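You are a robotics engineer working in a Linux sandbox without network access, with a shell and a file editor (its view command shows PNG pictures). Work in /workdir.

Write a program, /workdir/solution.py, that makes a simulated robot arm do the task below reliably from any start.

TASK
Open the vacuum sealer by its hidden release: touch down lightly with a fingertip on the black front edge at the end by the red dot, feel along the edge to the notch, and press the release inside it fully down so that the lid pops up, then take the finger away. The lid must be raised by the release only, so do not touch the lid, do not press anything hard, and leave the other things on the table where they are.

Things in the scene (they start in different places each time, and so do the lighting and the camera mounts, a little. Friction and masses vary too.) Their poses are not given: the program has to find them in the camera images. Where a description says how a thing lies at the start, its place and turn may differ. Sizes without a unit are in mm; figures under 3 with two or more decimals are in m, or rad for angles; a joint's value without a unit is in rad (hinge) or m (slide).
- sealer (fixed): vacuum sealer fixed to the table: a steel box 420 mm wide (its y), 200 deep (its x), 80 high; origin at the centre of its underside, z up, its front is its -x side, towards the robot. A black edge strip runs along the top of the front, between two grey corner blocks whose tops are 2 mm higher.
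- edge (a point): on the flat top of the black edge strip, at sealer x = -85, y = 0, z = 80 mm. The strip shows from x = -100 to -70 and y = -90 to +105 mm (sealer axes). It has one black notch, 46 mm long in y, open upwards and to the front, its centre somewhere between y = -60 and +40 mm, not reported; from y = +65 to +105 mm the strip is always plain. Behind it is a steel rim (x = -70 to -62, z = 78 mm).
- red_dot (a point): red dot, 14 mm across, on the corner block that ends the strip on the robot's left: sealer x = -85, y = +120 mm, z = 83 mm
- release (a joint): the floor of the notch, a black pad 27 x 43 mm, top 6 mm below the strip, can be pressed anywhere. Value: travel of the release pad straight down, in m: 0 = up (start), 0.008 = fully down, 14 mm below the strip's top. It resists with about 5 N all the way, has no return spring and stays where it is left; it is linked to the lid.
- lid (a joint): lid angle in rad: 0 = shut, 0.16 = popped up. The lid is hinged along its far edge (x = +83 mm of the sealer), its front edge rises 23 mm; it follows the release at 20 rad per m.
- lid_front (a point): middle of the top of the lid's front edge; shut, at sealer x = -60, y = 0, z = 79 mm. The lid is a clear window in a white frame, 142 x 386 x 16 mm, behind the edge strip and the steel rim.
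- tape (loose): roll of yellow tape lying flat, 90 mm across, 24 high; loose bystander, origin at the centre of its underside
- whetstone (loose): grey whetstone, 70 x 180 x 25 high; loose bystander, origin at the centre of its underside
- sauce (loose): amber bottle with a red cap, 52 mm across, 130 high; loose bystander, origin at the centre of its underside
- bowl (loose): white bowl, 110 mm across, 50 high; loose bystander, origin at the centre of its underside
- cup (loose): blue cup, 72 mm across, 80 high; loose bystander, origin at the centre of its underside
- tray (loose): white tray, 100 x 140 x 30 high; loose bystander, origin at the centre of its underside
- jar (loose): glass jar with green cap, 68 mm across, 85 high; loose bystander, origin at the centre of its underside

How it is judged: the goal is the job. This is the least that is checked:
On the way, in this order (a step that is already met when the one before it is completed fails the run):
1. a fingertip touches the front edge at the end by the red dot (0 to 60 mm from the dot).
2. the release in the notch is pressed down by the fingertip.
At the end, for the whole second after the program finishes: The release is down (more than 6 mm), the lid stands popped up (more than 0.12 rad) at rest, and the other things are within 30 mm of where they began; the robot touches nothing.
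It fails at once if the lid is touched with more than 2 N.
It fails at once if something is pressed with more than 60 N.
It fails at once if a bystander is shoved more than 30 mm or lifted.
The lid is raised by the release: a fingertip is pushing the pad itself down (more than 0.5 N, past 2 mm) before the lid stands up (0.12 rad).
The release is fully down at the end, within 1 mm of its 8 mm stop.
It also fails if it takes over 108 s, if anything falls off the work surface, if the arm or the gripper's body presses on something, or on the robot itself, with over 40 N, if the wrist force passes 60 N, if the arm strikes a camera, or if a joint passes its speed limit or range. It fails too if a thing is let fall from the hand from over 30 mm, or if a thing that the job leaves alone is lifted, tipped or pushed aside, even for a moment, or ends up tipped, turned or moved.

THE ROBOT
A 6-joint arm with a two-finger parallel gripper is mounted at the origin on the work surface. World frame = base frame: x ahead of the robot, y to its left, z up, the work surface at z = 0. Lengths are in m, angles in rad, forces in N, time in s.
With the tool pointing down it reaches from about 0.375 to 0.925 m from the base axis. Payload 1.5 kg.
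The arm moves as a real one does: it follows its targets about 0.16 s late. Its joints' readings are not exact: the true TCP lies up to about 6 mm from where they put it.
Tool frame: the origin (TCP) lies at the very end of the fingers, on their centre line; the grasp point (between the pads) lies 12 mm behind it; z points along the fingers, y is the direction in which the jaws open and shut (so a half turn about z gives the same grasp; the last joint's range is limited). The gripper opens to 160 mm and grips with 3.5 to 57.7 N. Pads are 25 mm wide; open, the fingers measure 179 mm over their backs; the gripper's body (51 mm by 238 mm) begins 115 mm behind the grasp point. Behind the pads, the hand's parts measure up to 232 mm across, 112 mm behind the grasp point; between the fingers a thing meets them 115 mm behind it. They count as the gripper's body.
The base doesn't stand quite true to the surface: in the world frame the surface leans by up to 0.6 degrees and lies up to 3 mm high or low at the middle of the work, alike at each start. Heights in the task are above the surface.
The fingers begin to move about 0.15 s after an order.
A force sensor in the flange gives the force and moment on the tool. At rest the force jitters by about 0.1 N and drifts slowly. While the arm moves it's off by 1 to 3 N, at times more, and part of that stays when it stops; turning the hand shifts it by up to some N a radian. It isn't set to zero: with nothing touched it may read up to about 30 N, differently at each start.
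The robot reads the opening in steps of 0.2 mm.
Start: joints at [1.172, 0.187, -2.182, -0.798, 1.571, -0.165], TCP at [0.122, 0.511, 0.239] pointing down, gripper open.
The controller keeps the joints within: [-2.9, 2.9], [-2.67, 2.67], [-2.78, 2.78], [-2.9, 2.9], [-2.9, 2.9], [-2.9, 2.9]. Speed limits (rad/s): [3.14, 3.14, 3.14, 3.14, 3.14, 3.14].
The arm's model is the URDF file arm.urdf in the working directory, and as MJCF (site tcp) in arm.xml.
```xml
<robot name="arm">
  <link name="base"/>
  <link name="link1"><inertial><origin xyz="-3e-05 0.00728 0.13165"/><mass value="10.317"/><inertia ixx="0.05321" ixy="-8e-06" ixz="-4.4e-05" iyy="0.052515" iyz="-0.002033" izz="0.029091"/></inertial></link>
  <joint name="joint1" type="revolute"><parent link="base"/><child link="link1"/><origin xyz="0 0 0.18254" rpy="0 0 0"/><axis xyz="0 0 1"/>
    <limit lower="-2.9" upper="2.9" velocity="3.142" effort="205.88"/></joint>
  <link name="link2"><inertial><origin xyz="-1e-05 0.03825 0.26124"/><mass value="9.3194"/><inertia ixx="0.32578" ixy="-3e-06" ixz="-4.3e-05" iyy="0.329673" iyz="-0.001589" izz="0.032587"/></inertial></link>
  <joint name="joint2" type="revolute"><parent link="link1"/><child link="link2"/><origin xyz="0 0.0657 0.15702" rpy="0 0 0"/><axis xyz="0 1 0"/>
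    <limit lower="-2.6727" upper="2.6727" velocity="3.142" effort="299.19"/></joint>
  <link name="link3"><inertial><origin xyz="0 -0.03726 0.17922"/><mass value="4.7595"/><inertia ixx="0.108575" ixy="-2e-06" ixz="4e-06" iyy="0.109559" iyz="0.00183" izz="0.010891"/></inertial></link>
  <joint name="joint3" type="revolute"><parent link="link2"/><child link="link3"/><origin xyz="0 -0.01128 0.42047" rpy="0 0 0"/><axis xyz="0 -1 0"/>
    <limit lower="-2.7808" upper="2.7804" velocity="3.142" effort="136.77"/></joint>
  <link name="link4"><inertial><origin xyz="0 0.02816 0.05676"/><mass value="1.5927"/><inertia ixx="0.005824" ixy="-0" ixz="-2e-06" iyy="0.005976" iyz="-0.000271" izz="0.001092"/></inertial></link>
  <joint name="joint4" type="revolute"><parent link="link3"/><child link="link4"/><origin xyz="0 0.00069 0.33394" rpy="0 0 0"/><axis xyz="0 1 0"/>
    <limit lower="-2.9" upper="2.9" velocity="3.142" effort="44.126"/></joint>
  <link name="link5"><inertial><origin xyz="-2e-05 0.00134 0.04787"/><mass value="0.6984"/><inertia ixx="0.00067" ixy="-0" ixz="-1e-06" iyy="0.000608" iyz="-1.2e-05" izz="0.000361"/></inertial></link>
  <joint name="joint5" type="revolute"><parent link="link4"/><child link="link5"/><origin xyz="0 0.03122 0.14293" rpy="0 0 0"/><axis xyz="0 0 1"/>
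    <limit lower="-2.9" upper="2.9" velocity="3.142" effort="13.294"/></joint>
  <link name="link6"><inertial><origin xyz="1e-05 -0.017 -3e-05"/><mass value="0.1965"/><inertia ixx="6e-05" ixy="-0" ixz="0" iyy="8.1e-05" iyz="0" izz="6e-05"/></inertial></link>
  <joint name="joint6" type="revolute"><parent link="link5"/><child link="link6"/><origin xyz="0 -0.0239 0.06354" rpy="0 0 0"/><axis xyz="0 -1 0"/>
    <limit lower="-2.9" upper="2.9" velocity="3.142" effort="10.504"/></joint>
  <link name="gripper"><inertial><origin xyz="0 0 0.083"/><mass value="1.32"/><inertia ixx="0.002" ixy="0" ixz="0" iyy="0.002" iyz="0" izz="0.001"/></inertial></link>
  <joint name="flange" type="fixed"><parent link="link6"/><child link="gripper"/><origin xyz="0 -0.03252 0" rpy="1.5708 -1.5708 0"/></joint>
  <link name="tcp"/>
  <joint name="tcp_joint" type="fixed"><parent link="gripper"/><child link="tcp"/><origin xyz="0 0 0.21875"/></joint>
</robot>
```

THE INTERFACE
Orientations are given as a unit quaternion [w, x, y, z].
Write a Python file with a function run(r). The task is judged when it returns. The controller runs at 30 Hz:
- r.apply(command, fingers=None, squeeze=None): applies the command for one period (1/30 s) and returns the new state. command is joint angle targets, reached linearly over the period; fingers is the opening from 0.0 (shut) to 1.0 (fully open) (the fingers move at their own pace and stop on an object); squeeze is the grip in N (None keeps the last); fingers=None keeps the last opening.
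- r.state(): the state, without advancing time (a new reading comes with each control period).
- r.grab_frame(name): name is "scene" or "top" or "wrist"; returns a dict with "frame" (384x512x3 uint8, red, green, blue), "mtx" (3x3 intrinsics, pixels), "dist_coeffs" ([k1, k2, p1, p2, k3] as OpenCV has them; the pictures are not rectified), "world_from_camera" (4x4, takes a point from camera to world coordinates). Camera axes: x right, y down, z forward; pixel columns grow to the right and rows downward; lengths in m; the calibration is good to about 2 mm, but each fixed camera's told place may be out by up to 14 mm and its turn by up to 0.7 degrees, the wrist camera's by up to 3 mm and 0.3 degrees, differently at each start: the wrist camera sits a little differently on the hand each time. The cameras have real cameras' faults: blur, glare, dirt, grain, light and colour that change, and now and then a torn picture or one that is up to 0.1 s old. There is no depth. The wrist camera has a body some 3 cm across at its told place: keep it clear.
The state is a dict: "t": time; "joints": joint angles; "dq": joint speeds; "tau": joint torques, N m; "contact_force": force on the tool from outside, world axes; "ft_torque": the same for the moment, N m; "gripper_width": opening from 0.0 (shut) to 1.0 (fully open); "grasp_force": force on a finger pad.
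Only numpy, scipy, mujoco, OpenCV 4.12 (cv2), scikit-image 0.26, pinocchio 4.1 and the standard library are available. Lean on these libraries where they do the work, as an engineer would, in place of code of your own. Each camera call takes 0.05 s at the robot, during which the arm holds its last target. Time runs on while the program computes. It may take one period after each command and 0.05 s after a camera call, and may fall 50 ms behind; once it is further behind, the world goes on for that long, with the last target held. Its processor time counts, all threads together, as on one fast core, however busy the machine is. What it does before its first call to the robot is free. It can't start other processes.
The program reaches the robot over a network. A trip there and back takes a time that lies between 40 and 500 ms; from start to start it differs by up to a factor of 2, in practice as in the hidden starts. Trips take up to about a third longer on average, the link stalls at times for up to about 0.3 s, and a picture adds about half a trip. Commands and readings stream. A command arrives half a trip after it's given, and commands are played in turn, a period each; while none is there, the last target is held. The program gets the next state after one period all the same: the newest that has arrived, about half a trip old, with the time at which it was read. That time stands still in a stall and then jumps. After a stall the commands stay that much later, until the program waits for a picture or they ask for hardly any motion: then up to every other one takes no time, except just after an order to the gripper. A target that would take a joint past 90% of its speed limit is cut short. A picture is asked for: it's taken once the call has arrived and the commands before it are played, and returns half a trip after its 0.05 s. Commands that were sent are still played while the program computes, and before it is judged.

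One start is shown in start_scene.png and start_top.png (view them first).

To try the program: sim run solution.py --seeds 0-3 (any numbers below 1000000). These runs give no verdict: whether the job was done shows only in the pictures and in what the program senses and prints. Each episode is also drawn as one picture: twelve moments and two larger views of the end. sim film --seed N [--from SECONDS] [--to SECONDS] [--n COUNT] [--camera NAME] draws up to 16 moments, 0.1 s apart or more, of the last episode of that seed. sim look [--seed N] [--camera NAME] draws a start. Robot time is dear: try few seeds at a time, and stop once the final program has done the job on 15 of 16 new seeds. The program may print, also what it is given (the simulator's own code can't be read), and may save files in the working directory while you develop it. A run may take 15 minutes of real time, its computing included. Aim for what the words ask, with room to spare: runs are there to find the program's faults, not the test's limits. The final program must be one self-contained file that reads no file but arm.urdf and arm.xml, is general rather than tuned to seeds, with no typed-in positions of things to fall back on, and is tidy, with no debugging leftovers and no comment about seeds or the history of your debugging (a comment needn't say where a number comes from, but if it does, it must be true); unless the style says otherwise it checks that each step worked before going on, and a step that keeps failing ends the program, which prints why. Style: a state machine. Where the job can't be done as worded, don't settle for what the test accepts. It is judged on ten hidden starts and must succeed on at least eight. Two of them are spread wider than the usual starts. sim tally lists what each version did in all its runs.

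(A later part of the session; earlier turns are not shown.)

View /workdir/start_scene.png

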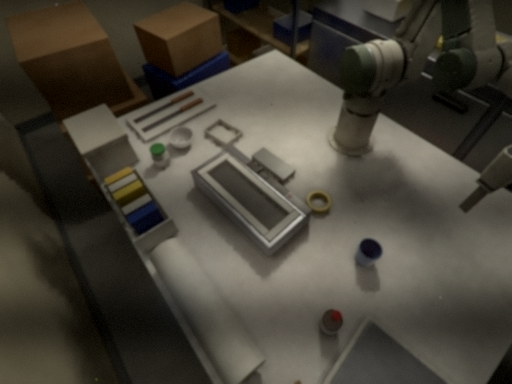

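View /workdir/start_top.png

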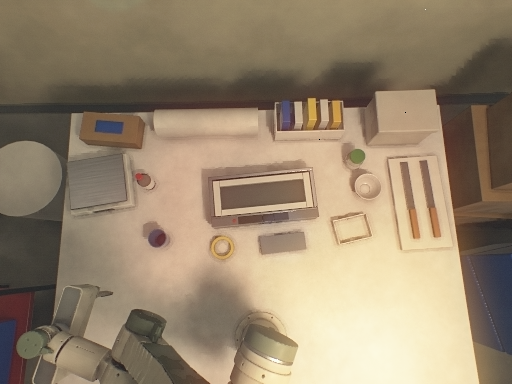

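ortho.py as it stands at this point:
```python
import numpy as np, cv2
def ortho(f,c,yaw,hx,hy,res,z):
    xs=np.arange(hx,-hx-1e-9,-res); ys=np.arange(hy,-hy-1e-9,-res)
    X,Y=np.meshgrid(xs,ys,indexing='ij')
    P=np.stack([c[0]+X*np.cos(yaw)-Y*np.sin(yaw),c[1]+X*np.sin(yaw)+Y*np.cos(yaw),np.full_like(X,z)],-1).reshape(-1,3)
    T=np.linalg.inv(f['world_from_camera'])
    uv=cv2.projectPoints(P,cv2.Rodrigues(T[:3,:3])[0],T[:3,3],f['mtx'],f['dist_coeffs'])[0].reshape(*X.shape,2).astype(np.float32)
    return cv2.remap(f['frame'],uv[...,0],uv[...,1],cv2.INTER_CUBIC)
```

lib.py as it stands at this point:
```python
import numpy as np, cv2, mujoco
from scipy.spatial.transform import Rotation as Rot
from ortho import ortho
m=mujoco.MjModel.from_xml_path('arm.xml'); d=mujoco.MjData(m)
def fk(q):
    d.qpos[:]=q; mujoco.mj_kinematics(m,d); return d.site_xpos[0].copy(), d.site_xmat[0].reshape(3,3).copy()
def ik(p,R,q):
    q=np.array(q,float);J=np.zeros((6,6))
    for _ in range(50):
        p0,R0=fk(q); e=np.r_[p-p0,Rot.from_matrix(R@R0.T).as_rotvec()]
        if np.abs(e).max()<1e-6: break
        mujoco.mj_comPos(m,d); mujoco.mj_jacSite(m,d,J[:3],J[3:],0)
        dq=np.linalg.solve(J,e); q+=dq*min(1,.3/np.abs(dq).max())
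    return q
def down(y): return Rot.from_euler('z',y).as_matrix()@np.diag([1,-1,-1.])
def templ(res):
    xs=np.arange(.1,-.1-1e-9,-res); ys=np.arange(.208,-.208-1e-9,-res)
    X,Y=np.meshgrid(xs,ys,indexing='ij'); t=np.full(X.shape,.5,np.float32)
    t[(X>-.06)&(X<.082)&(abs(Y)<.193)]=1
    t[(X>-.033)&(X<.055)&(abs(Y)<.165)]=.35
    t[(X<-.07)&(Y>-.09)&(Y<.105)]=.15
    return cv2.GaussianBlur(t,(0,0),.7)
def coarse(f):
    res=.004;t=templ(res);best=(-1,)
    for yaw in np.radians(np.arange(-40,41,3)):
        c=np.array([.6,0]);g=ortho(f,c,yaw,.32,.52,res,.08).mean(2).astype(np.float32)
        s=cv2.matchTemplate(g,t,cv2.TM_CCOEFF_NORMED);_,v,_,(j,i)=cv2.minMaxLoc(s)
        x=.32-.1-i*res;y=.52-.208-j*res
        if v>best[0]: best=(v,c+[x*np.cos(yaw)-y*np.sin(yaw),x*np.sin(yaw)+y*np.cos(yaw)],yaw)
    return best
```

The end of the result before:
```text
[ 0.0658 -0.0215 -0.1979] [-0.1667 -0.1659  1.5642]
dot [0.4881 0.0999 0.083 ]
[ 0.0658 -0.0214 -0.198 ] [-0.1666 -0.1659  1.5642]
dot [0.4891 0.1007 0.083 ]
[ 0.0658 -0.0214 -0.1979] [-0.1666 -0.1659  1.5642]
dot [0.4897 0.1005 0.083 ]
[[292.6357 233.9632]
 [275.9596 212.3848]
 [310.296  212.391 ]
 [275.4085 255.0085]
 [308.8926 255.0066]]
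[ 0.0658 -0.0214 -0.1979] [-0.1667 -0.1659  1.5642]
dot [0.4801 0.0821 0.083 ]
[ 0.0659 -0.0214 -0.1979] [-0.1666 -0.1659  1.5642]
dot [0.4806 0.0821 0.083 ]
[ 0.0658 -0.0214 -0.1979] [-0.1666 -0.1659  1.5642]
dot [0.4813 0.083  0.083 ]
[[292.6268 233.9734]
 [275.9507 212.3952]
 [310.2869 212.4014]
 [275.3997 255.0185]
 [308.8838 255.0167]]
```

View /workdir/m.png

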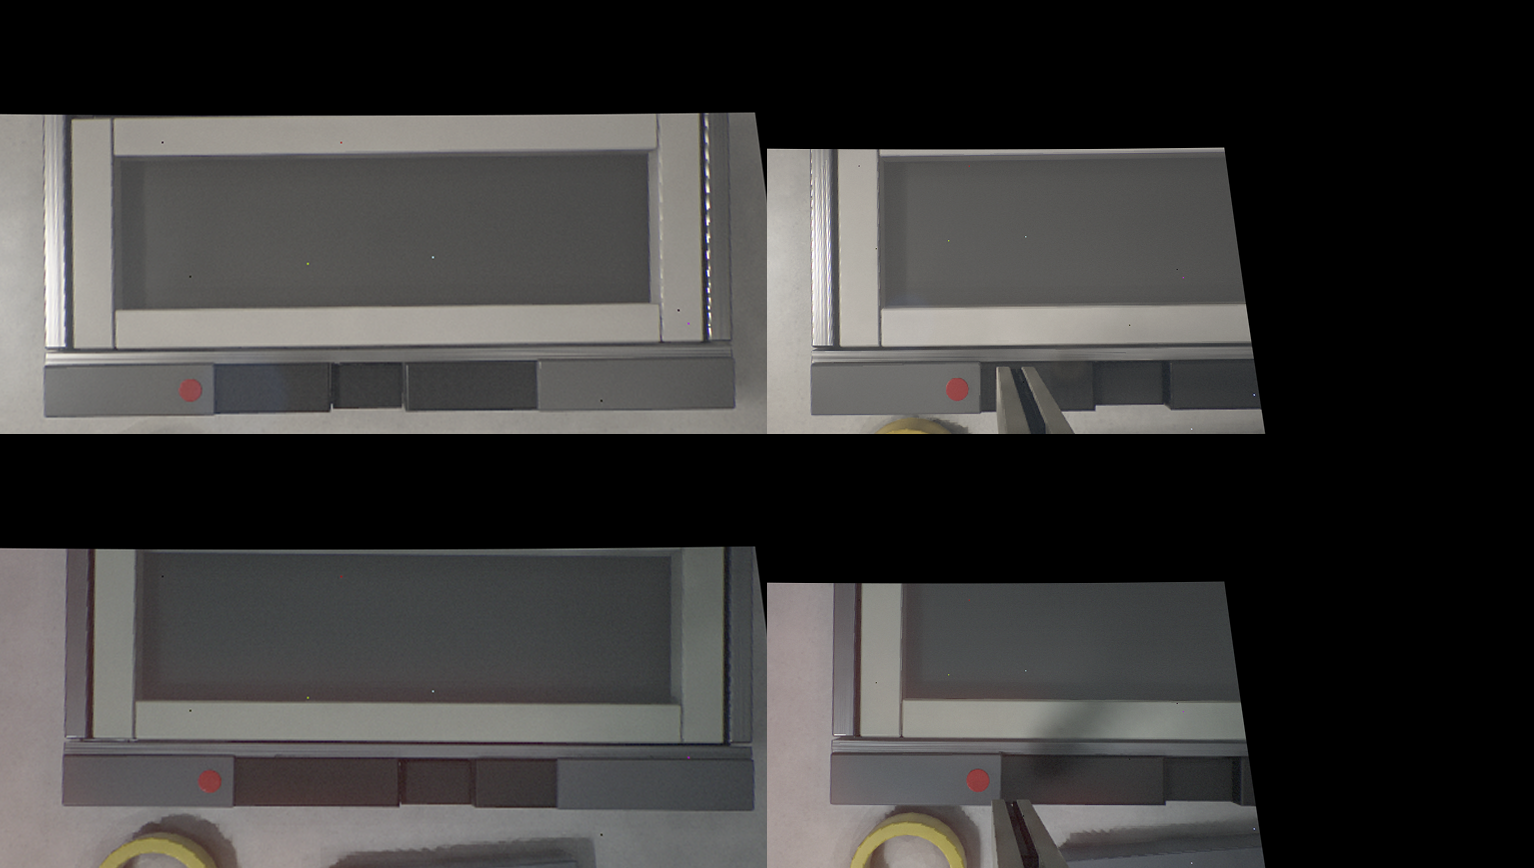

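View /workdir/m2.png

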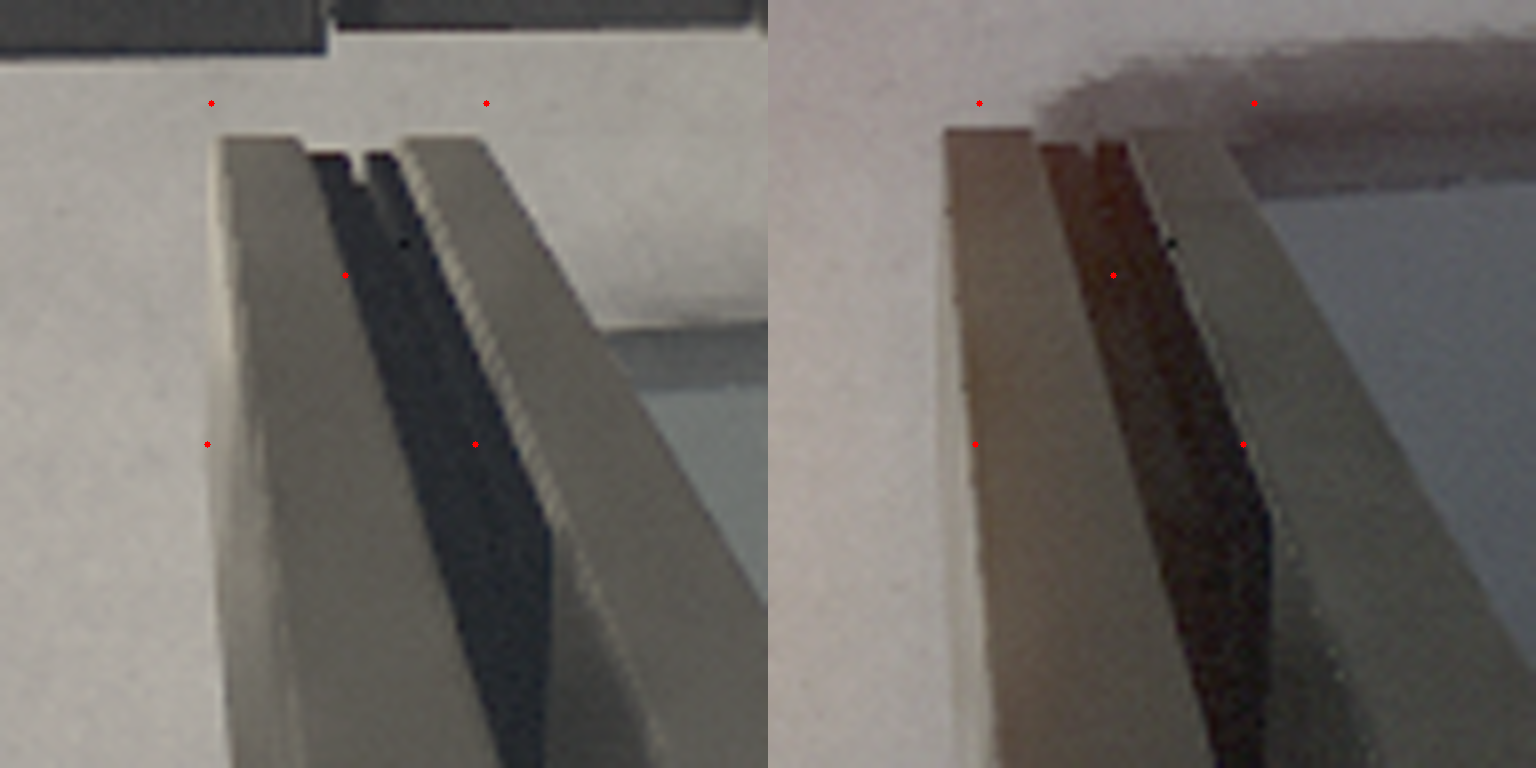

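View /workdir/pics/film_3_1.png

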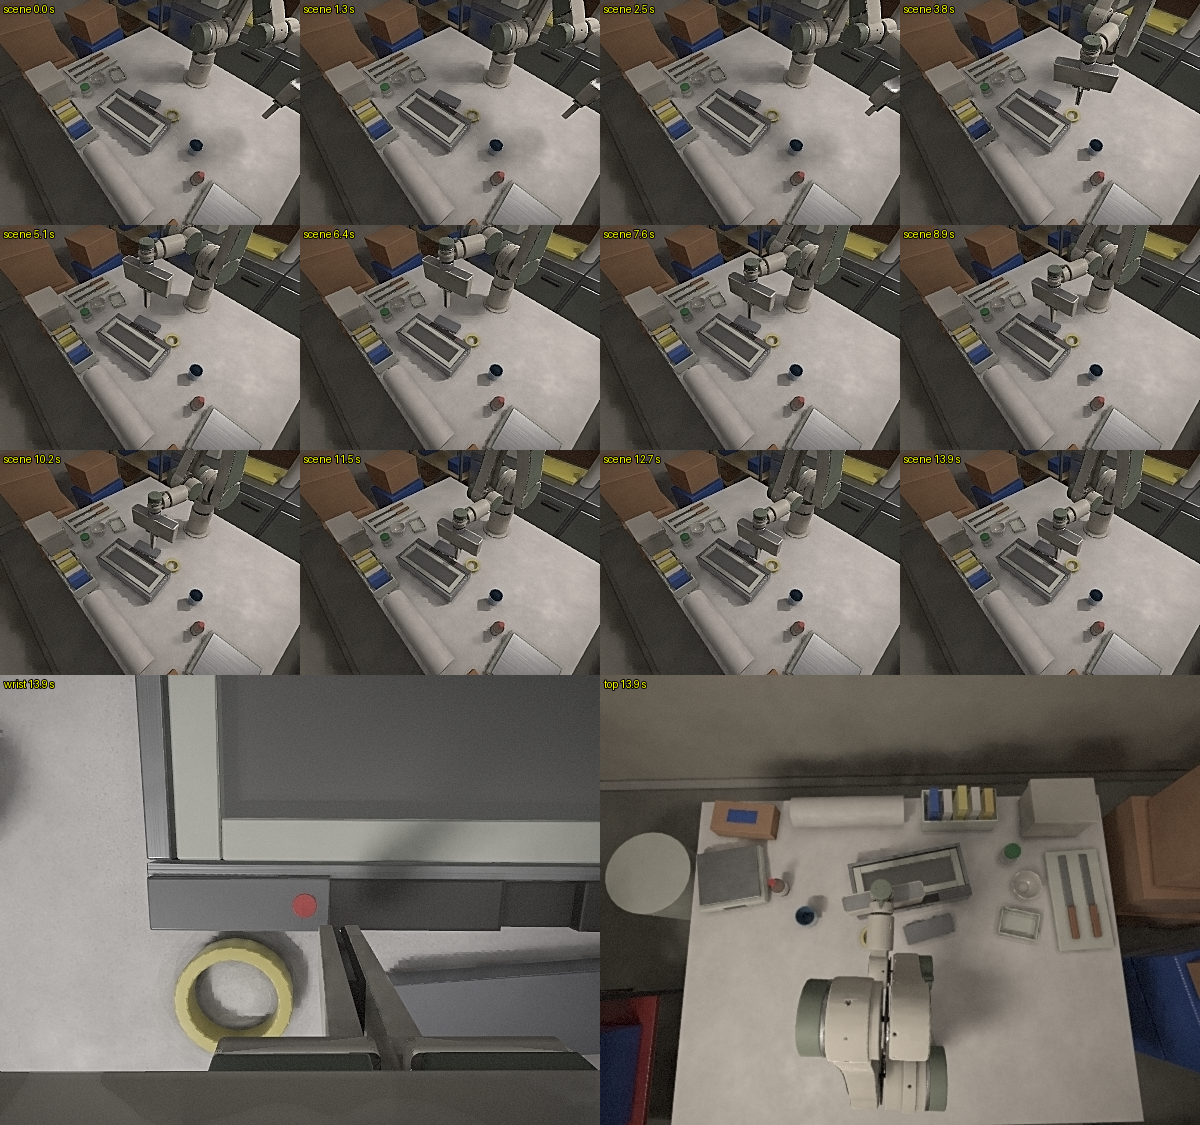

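```bash
cd /workdir; cat > p2.py <<'E'
import pickle
def run(r):
    F={};L=[]
    F['top']=r.grab_frame('top'); v,c,yaw=coarse(F['top']); print(v,c,yaw)
    q=r.state()['joints'].copy()
    def W(x,y,z): return np.array([c[0]+x*np.cos(yaw)-y*np.sin(yaw),c[1]+x*np.sin(yaw)+y*np.cos(yaw),z])
    def go(p,T):
        nonlocal q
        q1=ik(p,down(yaw),q);n=int(T*30)
        for i in range(1,n+31):
            u=min(1,i/n);u=u**3*(10-15*u+6*u*u);qq=q+(q1-q)*u
            r.apply(qq,fingers=0.)
        q=q1
    go(W(-.11,0,.26),3);F[0]=r.grab_frame('wrist')
    go(W(-.15,0.1,.17),1.5);f=F[1]=r.grab_frame('wrist')
    im=f['frame'].astype(float);m_=(im[...,0]>1.6*im[...,1])&(im[...,0]>80);m_[200:]=0
    v,u=np.nonzero(m_);ray=np.r_[cv2.undistortPoints(np.array([[[np.median(u),np.median(v)]]]),f['mtx'],f['dist_coeffs']).ravel(),1]
    T=f['world_from_camera'];ray=T[:3,:3]@ray;dot=T[:3,3]+ray*(.083-T[2,3])/ray[2]
    dc=(dot-W(-.085,.12,0))[:2];print(dc);assert np.abs(dc).max()<.03;c=c+dc
    p=np.array([-.089,.085,.092]);go(W(*p),2)
    def step(dp):
        nonlocal q,p
        p=p+dp;q=ik(W(*p),down(yaw),q);s=r.apply(q);pm=fk(s['joints'])[0]
        pm=np.r_[Rot.from_euler('z',-yaw).apply(pm-[*c,0])]
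        L.append(np.r_[s['t'],p,pm,Rot.from_euler('z',-yaw).apply(s['contact_force']),s['tau'],s['ft_torque']]);return s['contact_force'][2]
    f0=np.mean([step(0) for _ in range(15)])
    while step(np.array([0,0,-.001/30]))-f0<3 and p[2]>.068:pass
    for _ in range(60):f=step(0)
    while step(np.array([0,0,.0003/30]))-f0>6:pass
    for _ in range(45):f=step(0)
    for _ in range(30*9):
        if step(np.array([0,-.006/30,0]))-f0>18:break
    for _ in range(45):f=step(0)
    for _ in range(45):f=step(np.array([0,0,.005/30]))
    F['pose']=(c,yaw);F['L']=np.array(L)
    pickle.dump(F,open('d/p2_%d.pkl'%int(c[0]*1e4),'wb'))
E
(cat ortho.py; grep -v "from ortho" lib.py; cat p2.py) > p2x.py; sim run p2x.py --seeds 2; python3 -c "import matplotlib; print(1)"
cat > plot.py <<'E'
import numpy as np,cv2
def plot(t,series,W=1500,H=200):
    out=[]
    for name,ys in series:
        im=np.full((H,W,3),255,np.uint8);lo=min(y.min() for y in ys);hi=max(y.max() for y in ys)+1e-9
        for v in np.linspace(lo,hi,5):
            yy=int(H-10-(v-lo)/(hi-lo)*(H-25));cv2.line(im,(50,yy),(W,yy),(220,220,220));cv2.putText(im,'%.1f'%v,(0,yy),0,.4,(0,0,0))
        X=lambda t_:50+(t_-t[0])/(t[-1]-t[0])*(W-55)
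        for s in np.arange(np.ceil(t[0]),t[-1],2):
            cv2.line(im,(int(X(s)),0),(int(X(s)),H),(230,230,230));cv2.putText(im,'%d'%s,(int(X(s)),H-1),0,.35,(0,0,0))
        for y,c in zip(ys,[(0,0,255),(0,150,0),(255,0,0)]):
            cv2.polylines(im,[np.c_[X(t),H-10-(y-lo)/(hi-lo)*(H-25)].astype(np.int32)],False,c)
        cv2.putText(im,name,(60,12),0,.45,(0,0,0));out.append(im)
    return np.vstack(out)
E
python3 -c "
from plot import *
import pickle,glob
L=pickle.load(open(glob.glob('d/p2_*')[0],'rb'))['L'];t=np.arange(len(L))/30
cv2.imwrite('m.png',plot(t,[('z',[L[:,3]*1e3,L[:,6]*1e3]),('z err',[(L[:,6]-L[:,3])*1e3]),('xy err',[(L[:,4]-L[:,1])*1e3,(L[:,5]-L[:,2])*1e3]),('F',list((L[:,7:10]-L[:10,7:10].mean(0)).T)),('t',[L[:,0]-t])]))"
```

View /workdir/m.png

```text
seed 2: ran (50.13 s, 0.16 s of it while the program computed)
  peaks (forces smoothed over 0.04 s; joint_speed as a share of its limit): {'wrist_N': 18.23, 'joint_speed': 0.27}
  printed:
    0.889060378074646 [ 0.57011328 -0.03128552] -0.17453292519943295
    [-0.01908426 -0.00030639]
seed 2 drawn, picture: /workdir/pics/film_4_2.png
1 run
Traceback (most recent call last):
  File "<string>", line 1, in <module>
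    import matplotlib; print(1)
    ^^^^^^^^^^^^^^^^^
ModuleNotFoundError: No module named 'matplotlib'
```

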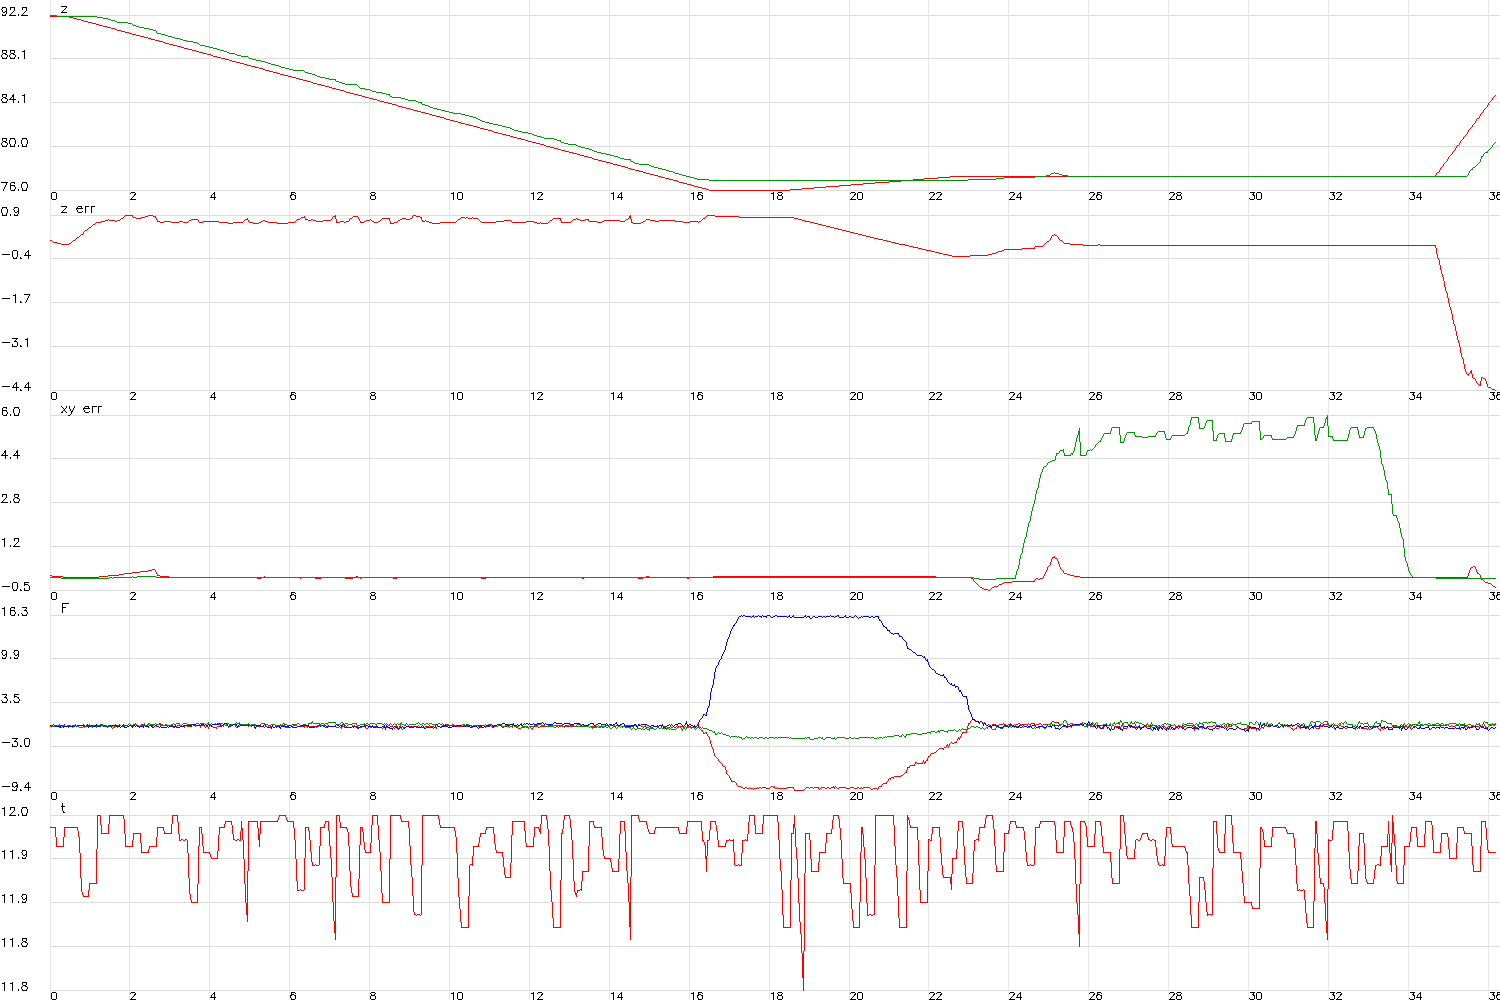

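```bash
cd /workdir; cat > solution.py <<'E'
"""Open the vacuum sealer by the release hidden in its front edge.

State machine: FIND -> SURVEY -> AIM -> TOUCH -> FEEL -> PRESS -> WITHDRAW -> CHECK.
The cameras locate the sealer and its red dot; the notch is found by touch, with the
shut fingers sliding along the edge strip. Lengths are in m, forces in N, angles in rad.
"""
from collections import Counter, deque

import cv2
import mujoco
import numpy as np
from scipy.spatial.transform import Rotation

DT = 1 / 30
TIME_LIMIT = 100.0      # give up here, while there is still time to lift the finger
MAX_TRIES = 3

# The sealer, in its own axes.
TOP_Z = 0.080
DOT = np.array([-0.085, 0.120, 0.083])
DOT_RADIUS = 0.007
HINGE = np.array([0.083, 0.0, 0.079])
NOTCH_LENGTH = 0.046
LAST_NOTCH_Y = -0.060
PAD_DEPTH = 0.006       # below the strip, release up
STOP_DEPTH = 0.014      # below the strip, release fully down
LID_UP_ANGLE = 0.12

# The fingertip's path, in the sealer's axes.
TIP_WIDTH = 0.019       # both fingers, shut, along the strip
TRACK_X = -0.089        # ahead of the strip's middle, as the notch is open to the front
TOUCH_Y = 0.085
SURVEY_POINT = (-0.110, 0.0, 0.260)
AIM_POINTS = ((-0.150, -0.010, 0.170), (-0.150, 0.100, 0.170))  # the last looks straight down on the dot
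CLEAR_Z = 0.120

# Contact is stiff and the readings come late, so every contact is made at a creep.
CREEP_SPEED = 0.0004
SLIDE_SPEED = 0.006
PRESS_SPEED = 0.002
TOUCH_FORCE = 1.5
SLIDE_FORCE = 4.5
FORCE_GAIN = 3e-5       # m/s per N
STOP_FORCE = 4.0        # rise over the pad's own resistance that marks its stop
FORCE_LIMIT = 25.0


class StepFailed(Exception):
    """A step did not work; the message says why."""


# ---------------------------------------------------------------- vision

def pose_matrix(position, rotvec):
    pose = np.eye(4)
    pose[:3, :3] = Rotation.from_rotvec(rotvec).as_matrix()
    pose[:3, 3] = position
    return pose


def transform(pose, points):
    return np.asarray(points) @ pose[:3, :3].T + pose[:3, 3]


class Grid:
    """A raster on a plane: rows run towards -x and columns towards -y."""

    def __init__(self, x_min, x_max, y_min, y_max, step):
        self.step = step
        self.x, self.y = np.meshgrid(np.arange(x_max, x_min - step / 2, -step),
                                     np.arange(y_max, y_min - step / 2, -step), indexing="ij")

    def rectify(self, shot, plane):
        """The picture as it falls on the z = 0 plane of the given pose."""
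        raster = np.array([[0, -self.step, self.x[0, 0]], [-self.step, 0, self.y[0, 0]], [0, 0, 1]])
        view = np.linalg.inv(shot["world_from_camera"]) @ plane
        maps = cv2.initUndistortRectifyMap(
            shot["mtx"], shot["dist_coeffs"], np.linalg.inv(view[:3, [0, 1, 3]] @ raster),
            np.eye(3), self.x.shape[::-1], cv2.CV_32FC1)
        return cv2.remap(shot["frame"], *maps, cv2.INTER_LINEAR, borderMode=cv2.BORDER_REPLICATE)

    def grey(self, shot, plane):
        return cv2.cvtColor(self.rectify(shot, plane), cv2.COLOR_RGB2GRAY).astype(np.float32)

    def sealer_template(self):
        """Rough brightness of the sealer's top: steel, lid frame, window and strip."""
        x, y = self.x, self.y
        image = np.full(x.shape, 0.5, np.float32)
        image[(x > -0.060) & (x < 0.082) & (abs(y) < 0.193)] = 1.0
        image[(x > -0.037) & (x < 0.059) & (abs(y) < 0.167)] = 0.35
        image[(x < -0.070) & (y > -0.090) & (y < 0.105)] = 0.15
        return cv2.GaussianBlur(image, (0, 0), 0.7)


def match_sealer(shot, guess, reach, turns, step, x_max=0.100):
    """Best (score, pose) of the sealer within `reach` (x, y) and `turns` of a guessed pose."""
    face = Grid(-0.100, x_max, -0.208, 0.208, step)
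    area = Grid(-0.100 - reach[0], x_max + reach[0], -0.208 - reach[1], 0.208 + reach[1], step)
    template = face.sealer_template()
    best = (-1.0, guess)
    for turn in turns:
        image = area.grey(shot, guess @ pose_matrix((0, 0, TOP_Z), (0, 0, turn)))
        _, score, _, (col, row) = cv2.minMaxLoc(cv2.matchTemplate(image, template, cv2.TM_CCOEFF_NORMED))
        if score > best[0]:
            shift = (reach[0] - row * step, reach[1] - col * step, 0)
            best = (score, guess @ pose_matrix((0, 0, 0), (0, 0, turn)) @ pose_matrix(shift, (0, 0, 0)))
    return best


def find_dot(shot, sealer):
    """World point where the line of sight to the red dot meets the dot's expected height."""
    grid = Grid(-0.025, 0.025, -0.025, 0.025, 0.00025)
    plane = sealer @ pose_matrix(DOT, (0, 0, 0))
    rgb = cv2.GaussianBlur(grid.rectify(shot, plane).astype(np.float32), (0, 0), 2)
    redness = rgb[..., 0] - rgb[..., 1:].mean(axis=2)
    redness -= np.median(redness)
    _, labels, stats, _ = cv2.connectedComponentsWithStats((redness > redness.max() / 2).astype(np.uint8))
    label = labels.flat[redness.argmax()]
    size = stats[label, [cv2.CC_STAT_WIDTH, cv2.CC_STAT_HEIGHT]] * grid.step
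    if redness.max() < 10 or np.abs(size / (2 * DOT_RADIUS) - 1).max() > 0.25:
        raise StepFailed("the red dot is not where the sealer's outline puts it")
    blob = labels == label
    return transform(plane, (grid.x[blob].mean(), grid.y[blob].mean(), 0))


def intersect(rays):
    """Point nearest to the (eye, point seen) rays, and its largest distance from any of them."""
    across, eyes = [], []
    for eye, seen in rays:
        along = (seen - eye) / np.linalg.norm(seen - eye)
        across.append(np.eye(3) - np.outer(along, along))
        eyes.append(eye)
    point = np.linalg.solve(sum(across), sum(a @ eye for a, eye in zip(across, eyes)))
    return point, max(np.linalg.norm(a @ (point - eye)) for a, eye in zip(across, eyes))


def lid_angle(shot, sealer):
    """The lid angle at which the picture best matches the lid's frame and window."""
    lid = Grid(-0.058, 0.050, -0.190, 0.190, 0.001)
    area = Grid(-0.061, 0.053, -0.193, 0.193, 0.001)
    template = lid.sealer_template()

    def score(angle):
        plane = sealer @ pose_matrix(HINGE, (0, angle, 0)) @ pose_matrix((-HINGE[0], 0, 0), (0, 0, 0))
        return cv2.matchTemplate(area.grey(shot, plane), template, cv2.TM_CCOEFF_NORMED).max()

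    return max(np.arange(-0.08, 0.27, 0.01), key=score)


# ---------------------------------------------------------------- motion

class Arm:
    """Moves the TCP in the sealer's axes, fingers shut and pointing down, jaws along the strip."""

    def __init__(self, robot):
        self.model = mujoco.MjModel.from_xml_path("arm.xml")
        self.data = mujoco.MjData(self.model)
        self.robot = robot
        self.state = robot.state()
        self.joints = np.array(self.state["joints"])
        self.sealer = np.eye(4)
        self.target = None
        self.forces = deque(maxlen=4)
        self.bias = np.zeros(3)

    def forward(self, joints):
        self.data.qpos[:] = joints
        mujoco.mj_kinematics(self.model, self.data)
        return self.data.site_xpos[0].copy(), self.data.site_xmat[0].reshape(3, 3).copy()

    def inverse(self, point):
        goal = transform(self.sealer, point)
        turn = self.sealer[:3, :3] @ np.diag([1.0, -1.0, -1.0])
        joints, jacobian = self.joints.copy(), np.zeros((6, 6))
        for _ in range(60):
            position, rotation = self.forward(joints)
            error = np.r_[goal - position, Rotation.from_matrix(turn @ rotation.T).as_rotvec()]
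            if np.abs(error).max() < 1e-7 and np.all(np.abs(joints) < self.model.jnt_range[:, 1]):
                return joints
            mujoco.mj_comPos(self.model, self.data)
            mujoco.mj_jacSite(self.model, self.data, jacobian[:3], jacobian[3:], 0)
            change = np.linalg.lstsq(jacobian, error, rcond=None)[0]
            joints += change * 0.3 / max(0.3, np.abs(change).max())
        raise StepFailed(f"the arm cannot reach {goal.round(3)}")

    @property
    def position(self):
        """The TCP by the joint readings."""
        return transform(np.linalg.inv(self.sealer), self.forward(self.state["joints"])[0])

    @property
    def force(self):
        """Smoothed force on the tool since the last tare."""
        return (np.mean(self.forces, axis=0) - self.bias) @ self.sealer[:3, :3]

    def send(self, joints):
        self.joints = joints
        self.state = self.robot.apply(joints, fingers=0.0)
        self.forces.append(self.state["contact_force"])

    def hold(self, seconds):
        for _ in range(round(seconds / DT)):
            self.send(self.joints)

    def tare(self):
        readings = []
        for _ in range(12):
            self.send(self.joints)
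            readings.append(self.state["contact_force"])
        self.bias = np.mean(readings, axis=0)

    def travel(self, point, seconds):
        """Smooth move through free space; returns once the readings show the arm there."""
        start, end = self.joints, self.inverse(point)
        seconds = max(seconds, 2.0 * np.abs(end - start).max())
        for u in np.linspace(0, 1, round(seconds / DT) + 1)[1:]:
            self.send(start + (end - start) * u ** 3 * (10 - 15 * u + 6 * u * u))
        self.target = np.array(point, float)
        for _ in range(round(3 / DT)):
            if np.linalg.norm(self.position - self.target) < 0.0005:
                return
            self.send(end)
        raise StepFailed("the arm did not arrive at its target")

    def advance(self, vy=0.0, vz=0.0):
        """One period of slow, guarded motion along the strip or vertically."""
        if np.linalg.norm(self.force) > FORCE_LIMIT:
            raise StepFailed(f"the fingertip met {np.linalg.norm(self.force):.0f} N")
        if self.state["t"] > TIME_LIMIT:
            raise StepFailed("out of time")
        self.target = self.target + np.array([0.0, vy, vz]) * DT
        self.send(self.inverse(self.target))

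    def descend(self, floor, speed, force):
        """Go down until the force is felt (True) or the target reaches the floor (False)."""
        while self.force[2] < force:
            if self.target[2] <= floor:
                return False
            self.advance(vz=-speed)
        return True

    def lift(self):
        """Rise straight up until clear of the sealer."""
        if self.target is not None and self.target[2] < CLEAR_Z:
            self.travel((*self.target[:2], CLEAR_Z), 1.5)


# ---------------------------------------------------------------- the job

class Job:
    """Each state is a method that checks its own result and returns the next state."""

    def __init__(self, robot):
        self.robot = robot
        self.arm = Arm(robot)
        self.rays = []          # lines of sight to the red dot
        self.shut_angle = 0.0   # what the lid angle estimate gives for the shut lid
        self.strip_z = None     # height of the strip as last felt
        self.notch_y = None

    def look(self, point, seconds):
        self.arm.travel(point, seconds)
        self.arm.hold(0.2)
        return self.robot.grab_frame("wrist")

    def sight_dot(self, shot):
        return shot["world_from_camera"][:3, 3], find_dot(shot, self.arm.sealer)

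    def find(self):
        """Search the arm's reach for the sealer in a fixed camera's picture."""
        middle = pose_matrix((0.62, 0, 0), (0, 0, 0))
        for camera in ("top", "scene"):
            score, pose = match_sealer(self.robot.grab_frame(camera), middle, (0.24, 0.36),
                                       np.radians(np.arange(-45, 46, 3)), 0.004)
            if score > 0.6:
                self.arm.sealer = pose
                print(f"sealer seen by the {camera} camera, match {score:.2f}")
                return self.survey
        raise StepFailed("no sealer in the fixed cameras' pictures")

    def survey(self):
        """Refine the sealer's place and turn from above with the wrist camera."""
        shot = self.look(SURVEY_POINT, 1.5)
        _, pose = match_sealer(shot, self.arm.sealer, (0.044, 0.044),
                               np.radians(np.arange(-6, 6.1, 1)), 0.002, x_max=0.030)
        score, pose = match_sealer(shot, pose, (0.004, 0.004),
                                   np.radians(np.arange(-1, 1.01, 0.1)), 0.001, x_max=0.030)
        if score < 0.6:
            raise StepFailed(f"the wrist camera does not see the sealer (match {score:.2f})")
        self.arm.sealer = pose
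        self.rays = [self.sight_dot(shot)]
        self.shut_angle = lid_angle(shot, pose)
        print(f"sealer at {pose[:2, 3].round(3)}, match {score:.2f}")
        return self.aim

    def aim(self):
        """Triangulate the red dot and anchor the sealer's axes on it."""
        rays = self.rays + [self.sight_dot(self.look(point, 1.2)) for point in AIM_POINTS]
        dot, miss = intersect(rays)
        if miss > 0.002 or abs(dot[2] - DOT[2]) > 0.018:
            raise StepFailed("the views of the red dot disagree")
        self.arm.sealer[:3, 3] += dot - transform(self.arm.sealer, DOT)
        print(f"red dot at {dot.round(4)}, views agree to {miss * 1000:.1f} mm")
        return self.touch

    def touch(self):
        """Touch down lightly on the plain end of the strip, by the red dot."""
        arm = self.arm
        arm.travel((TRACK_X, TOUCH_Y, CLEAR_Z), 1.2)
        if arm.state["gripper_width"] > 0.03:
            raise StepFailed("the fingers did not shut")
        arm.travel((TRACK_X, TOUCH_Y, TOP_Z + 0.010), 1.0)
        arm.tare()
        if not (arm.descend(TOP_Z + 0.005, 0.0015, TOUCH_FORCE)
                or arm.descend(TOP_Z - 0.008, CREEP_SPEED, TOUCH_FORCE)):
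            raise StepFailed("the fingertip did not meet the strip")
        self.strip_z = arm.position[2]
        arm.hold(1.0)
        print(f"touched the strip {(self.strip_z - TOP_Z) * 1000:+.1f} mm from where it was seen, "
              f"with {arm.force[2]:.1f} N")
        return self.feel

    def feel(self):
        """Slide along the strip under light force; where support ends, stop and sound for the notch."""
        arm = self.arm
        speed, supported_y = 0.0, TOUCH_Y
        while arm.position[2] > self.strip_z - 0.0015:
            if arm.target[1] < LAST_NOTCH_Y - 0.012:
                raise StepFailed("no notch was felt along the strip")
            load = arm.force[2]
            if load > TOUCH_FORCE:
                _, supported_y, self.strip_z = arm.position
                wanted, vz = SLIDE_SPEED, FORCE_GAIN * (load - SLIDE_FORCE)
            else:
                wanted, vz = 0.0, -CREEP_SPEED
            speed += np.clip(wanted - speed, -0.015 * DT, 0.015 * DT)
            arm.advance(-speed, vz)
        self.notch_y = supported_y - (NOTCH_LENGTH - TIP_WIDTH) / 2
        print(f"notch felt at y = {self.notch_y * 1000:.0f} mm")
        return self.press

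    def press(self):
        """Centre the fingertip in the notch and push the release to its stop."""
        arm = self.arm
        arm.travel((TRACK_X, self.notch_y, arm.target[2]), 1.0)
        arm.tare()
        blocked = arm.descend(self.strip_z - STOP_DEPTH + 0.003, PRESS_SPEED, 14.0)
        resistance = arm.force[2]
        if blocked or arm.descend(self.strip_z - STOP_DEPTH + 0.001, PRESS_SPEED / 2, 14.0):
            raise StepFailed("the fingertip is blocked above the release's stop")
        if not arm.descend(self.strip_z - STOP_DEPTH - 0.003, CREEP_SPEED, max(resistance, 5.0) + STOP_FORCE):
            raise StepFailed("the release's stop was not felt")
        arm.hold(1.0)
        travel = self.strip_z - arm.position[2] - PAD_DEPTH
        print(f"release pressed {travel * 1000:.1f} mm against {resistance:.1f} N, stop felt with {arm.force[2]:.1f} N")
        if travel < STOP_DEPTH - PAD_DEPTH - 0.0008:
            raise StepFailed("the release stopped short")
        return self.withdraw

    def withdraw(self):
        self.arm.lift()
        return self.check

    def check(self):
        """See that the lid stands up."""
        angle = lid_angle(self.look(SURVEY_POINT, 1.5), self.arm.sealer) - self.shut_angle
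        if angle < LID_UP_ANGLE:
            raise StepFailed(f"the lid is seen at only {angle:.2f} rad")
        print(f"done: the lid is seen at {angle:.2f} rad")
        return None

    def run(self):
        retry_from = {self.survey: self.find, self.aim: self.survey, self.touch: self.survey,
                      self.feel: self.touch}
        failures = Counter()
        state = self.find
        while state is not None:
            try:
                state = state()
            except StepFailed as reason:
                name = state.__name__.upper()
                failures[name] += 1
                print(f"{name} failed: {reason}")
                self.arm.lift()
                if failures[name] >= MAX_TRIES or self.arm.state["t"] > TIME_LIMIT:
                    print(f"giving up in {name}: {reason}")
                    return
                state = retry_from.get(state, state)


def run(r):
    Job(r).run()
E
cat > tail.py <<'E'

import pickle as _p
def run(r):
    L=[];F=[]
    class R:
        def state(s): return r.state()
        def apply(s,*a,**k):
            st=r.apply(*a,**k);A=job.arm
            if A.target is not None and A.target[2]<.1: L.append(np.r_[st['t'],A.target,A.position,(st['contact_force']-A.bias)@A.sealer[:3,:3],st['joints']])
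            return st
        def grab_frame(s,n):
            f=r.grab_frame(n);F.append((n,f,job.arm.sealer.copy()));return f
    job=Job(R())
    try: job.run()
    finally:
        n='d/r_%d_%d.pkl'%(job.arm.sealer[0,3]*1e3,job.arm.sealer[1,3]*1e3);print(n,'shut',job.shut_angle);_p.dump((np.array(L),F),open(n,'wb'))
E
cat > pl.py <<'E'
from plot import *
import pickle,sys
o=[]
for n in sys.argv[1:]:
    L,F=pickle.load(open(n,'rb'));L=L[(L[:,6]<.086)];t=np.arange(len(L))/30
    z0=L[np.argmax(L[:,9]>2),6]
    o.append(plot(t,[(n+' z',[np.clip(L[:,k]-z0,-.001,.001)*1e4 for k in(3,6)]),('y,z',[L[:,5]*1e3,L[:,6]*1e3]),('F',list(L[:,7:10].T))],H=170))
cv2.imwrite('m.png',np.vstack(o))
E
python3 - <<'E'
from solution import *
import pickle,glob,time
for n in glob.glob('d/p1_*'):
    F=pickle.load(open(n,'rb'));t=time.process_time()
    for c in('scene','top'):
        s,p=match_sealer(F[c],pose_matrix((0.62, 0, 0), (0, 0, 0)),(.24,.36),np.radians(np.arange(-45, 46, 3)),.004);print(c,s,p[:2,3],p[1,0])
    s,p=match_sealer(F[0],p,(.044,.044),np.radians(np.arange(-6,6.1,1)),.002,.03)
    s,p=match_sealer(F[0],p,(.004,.004),np.radians(np.arange(-1,1.01,.1)),.001,.03);print(s,p[:2,3],p[1,0],lid_angle(F[0],p))
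    print(intersect([(F[k]['world_from_camera'][:3,3],find_dot(F[k],p)) for k in range(3)]),transform(p,DOT),time.process_time()-t)
E
```

```text
scene 0.8921982049942017 [ 0.55761001 -0.0103677 ] -0.15643446504023087
top 0.9292575120925903 [ 0.57028433 -0.03262442] -0.15643446504023087
0.7949472665786743 [ 0.55427147 -0.02502059] -0.16160382110336116 -0.08
(array([0.48791903, 0.10145055, 0.07854858]), np.float64(0.00020525059043842065)) [0.48978119 0.10713842 0.083     ] 0.5791050069999999
scene 0.8868610858917236 [ 0.59985104 -0.02064024] 0.20791169081775931
top 0.8688375353813171 [ 0.57654171 -0.00688312] 0.15643446504023087
0.8374079465866089 [ 0.58621593 -0.02143652] 0.18566661538557724 -0.07
(array([0.48024093, 0.08267044, 0.08100419]), np.float64(0.0004296188172278288)) [0.48041385 0.08069535 0.083     ] 0.4988136500000002
```

```bash
cd /workdir; python3 - <<'E'
import re
s=open('solution.py').read()
a=s.index('def lid_angle');b=s.index('# ---------------------------------------------------------------- motion')
s=s[:a]+'''def lid_angle(shut_shot, shot, sealer):
    """The angle through which the lid has turned since it was pictured shut."""
    lid = Grid(-0.058, 0.050, -0.190, 0.190, 0.001)
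    area = Grid(-0.059, 0.051, -0.191, 0.191, 0.001)

    def plane(angle):
        return sealer @ pose_matrix(HINGE, (0, angle, 0)) @ pose_matrix((-HINGE[0], 0, 0), (0, 0, 0))

    shut = lid.grey(shut_shot, plane(0.0))
    return max(np.arange(0, 0.25, 0.01), key=lambda angle: cv2.matchTemplate(
        area.grey(shot, plane(angle)), shut, cv2.TM_CCOEFF_NORMED).max())


'''+s[b:]
s=s.replace("        self.shut_angle = 0.0   # what the lid angle estimate gives for the shut lid\n","        self.shut_shot = None   # picture of the shut lid\n")
s=s.replace("self.shut_angle = lid_angle(shot, pose)","self.shut_shot = shot")
s=s.replace("lid_angle(self.look(SURVEY_POINT, 1.5), self.arm.sealer) - self.shut_angle","lid_angle(self.shut_shot, self.look(SURVEY_POINT, 1.5), self.arm.sealer)")
open('solution.py','w').write(s)
E
sed -i "s/,'shut',job.shut_angle//" tail.py
cat solution.py tail.py > dbg.py; sim run dbg.py --seeds 2-3; python3 pl.py d/r_*
```

View /workdir/m.png

```text
seed 2: ran (103.94 s)
  peaks (forces smoothed over 0.04 s; joint_speed as a share of its limit): {'wrist_N': 14.91, 'joint_speed': 0.29}
  printed:
    sealer seen by the top camera, match 0.93
    sealer at [ 0.554 -0.025], match 0.79
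    red dot at [0.4878 0.1012 0.0797], views agree to 0.3 mm
    touched the strip +0.2 mm from where it was seen, with 8.6 N
    notch felt at y = 11 mm
    release pressed 7.1 mm against 5.2 N, stop felt with 13.5 N
    PRESS failed: the release stopped short
    release pressed 7.1 mm against 0.5 N, stop felt with 12.9 N
    PRESS failed: the release stopped short
    PRESS failed: out of time
    giving up in PRESS: out of time
    d/r_552_-31.pkl
seed 3: ran (103.26 s, 0.06 s of it while the program computed)
  peaks (forces smoothed over 0.04 s; joint_speed as a share of its limit): {'wrist_N': 34.48, 'joint_speed': 0.35}
  printed:
    sealer seen by the top camera, match 0.90
    sealer at [ 0.595 -0.094], match 0.87
    red dot at [0.505  0.0241 0.082 ], views agree to 0.1 mm
    touched the strip -2.0 mm from where it was seen, with 7.7 N
    FEEL failed: the fingertip met 25 N
    touched the strip -2.0 mm from where it was seen, with 7.4 N
    FEEL failed: the fingertip met 25 N
    touched the strip -2.0 mm from where it was seen, with 7.7 N
    FEEL failed: the fingertip met 26 N
    giving up in FEEL: the fingertip met 26 N
    d/r_594_-92.pkl
seed 2 drawn, picture: /workdir/pics/film_6_2.png
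seed 3 drawn, picture: /workdir/pics/film_6_3.png
2 run
```

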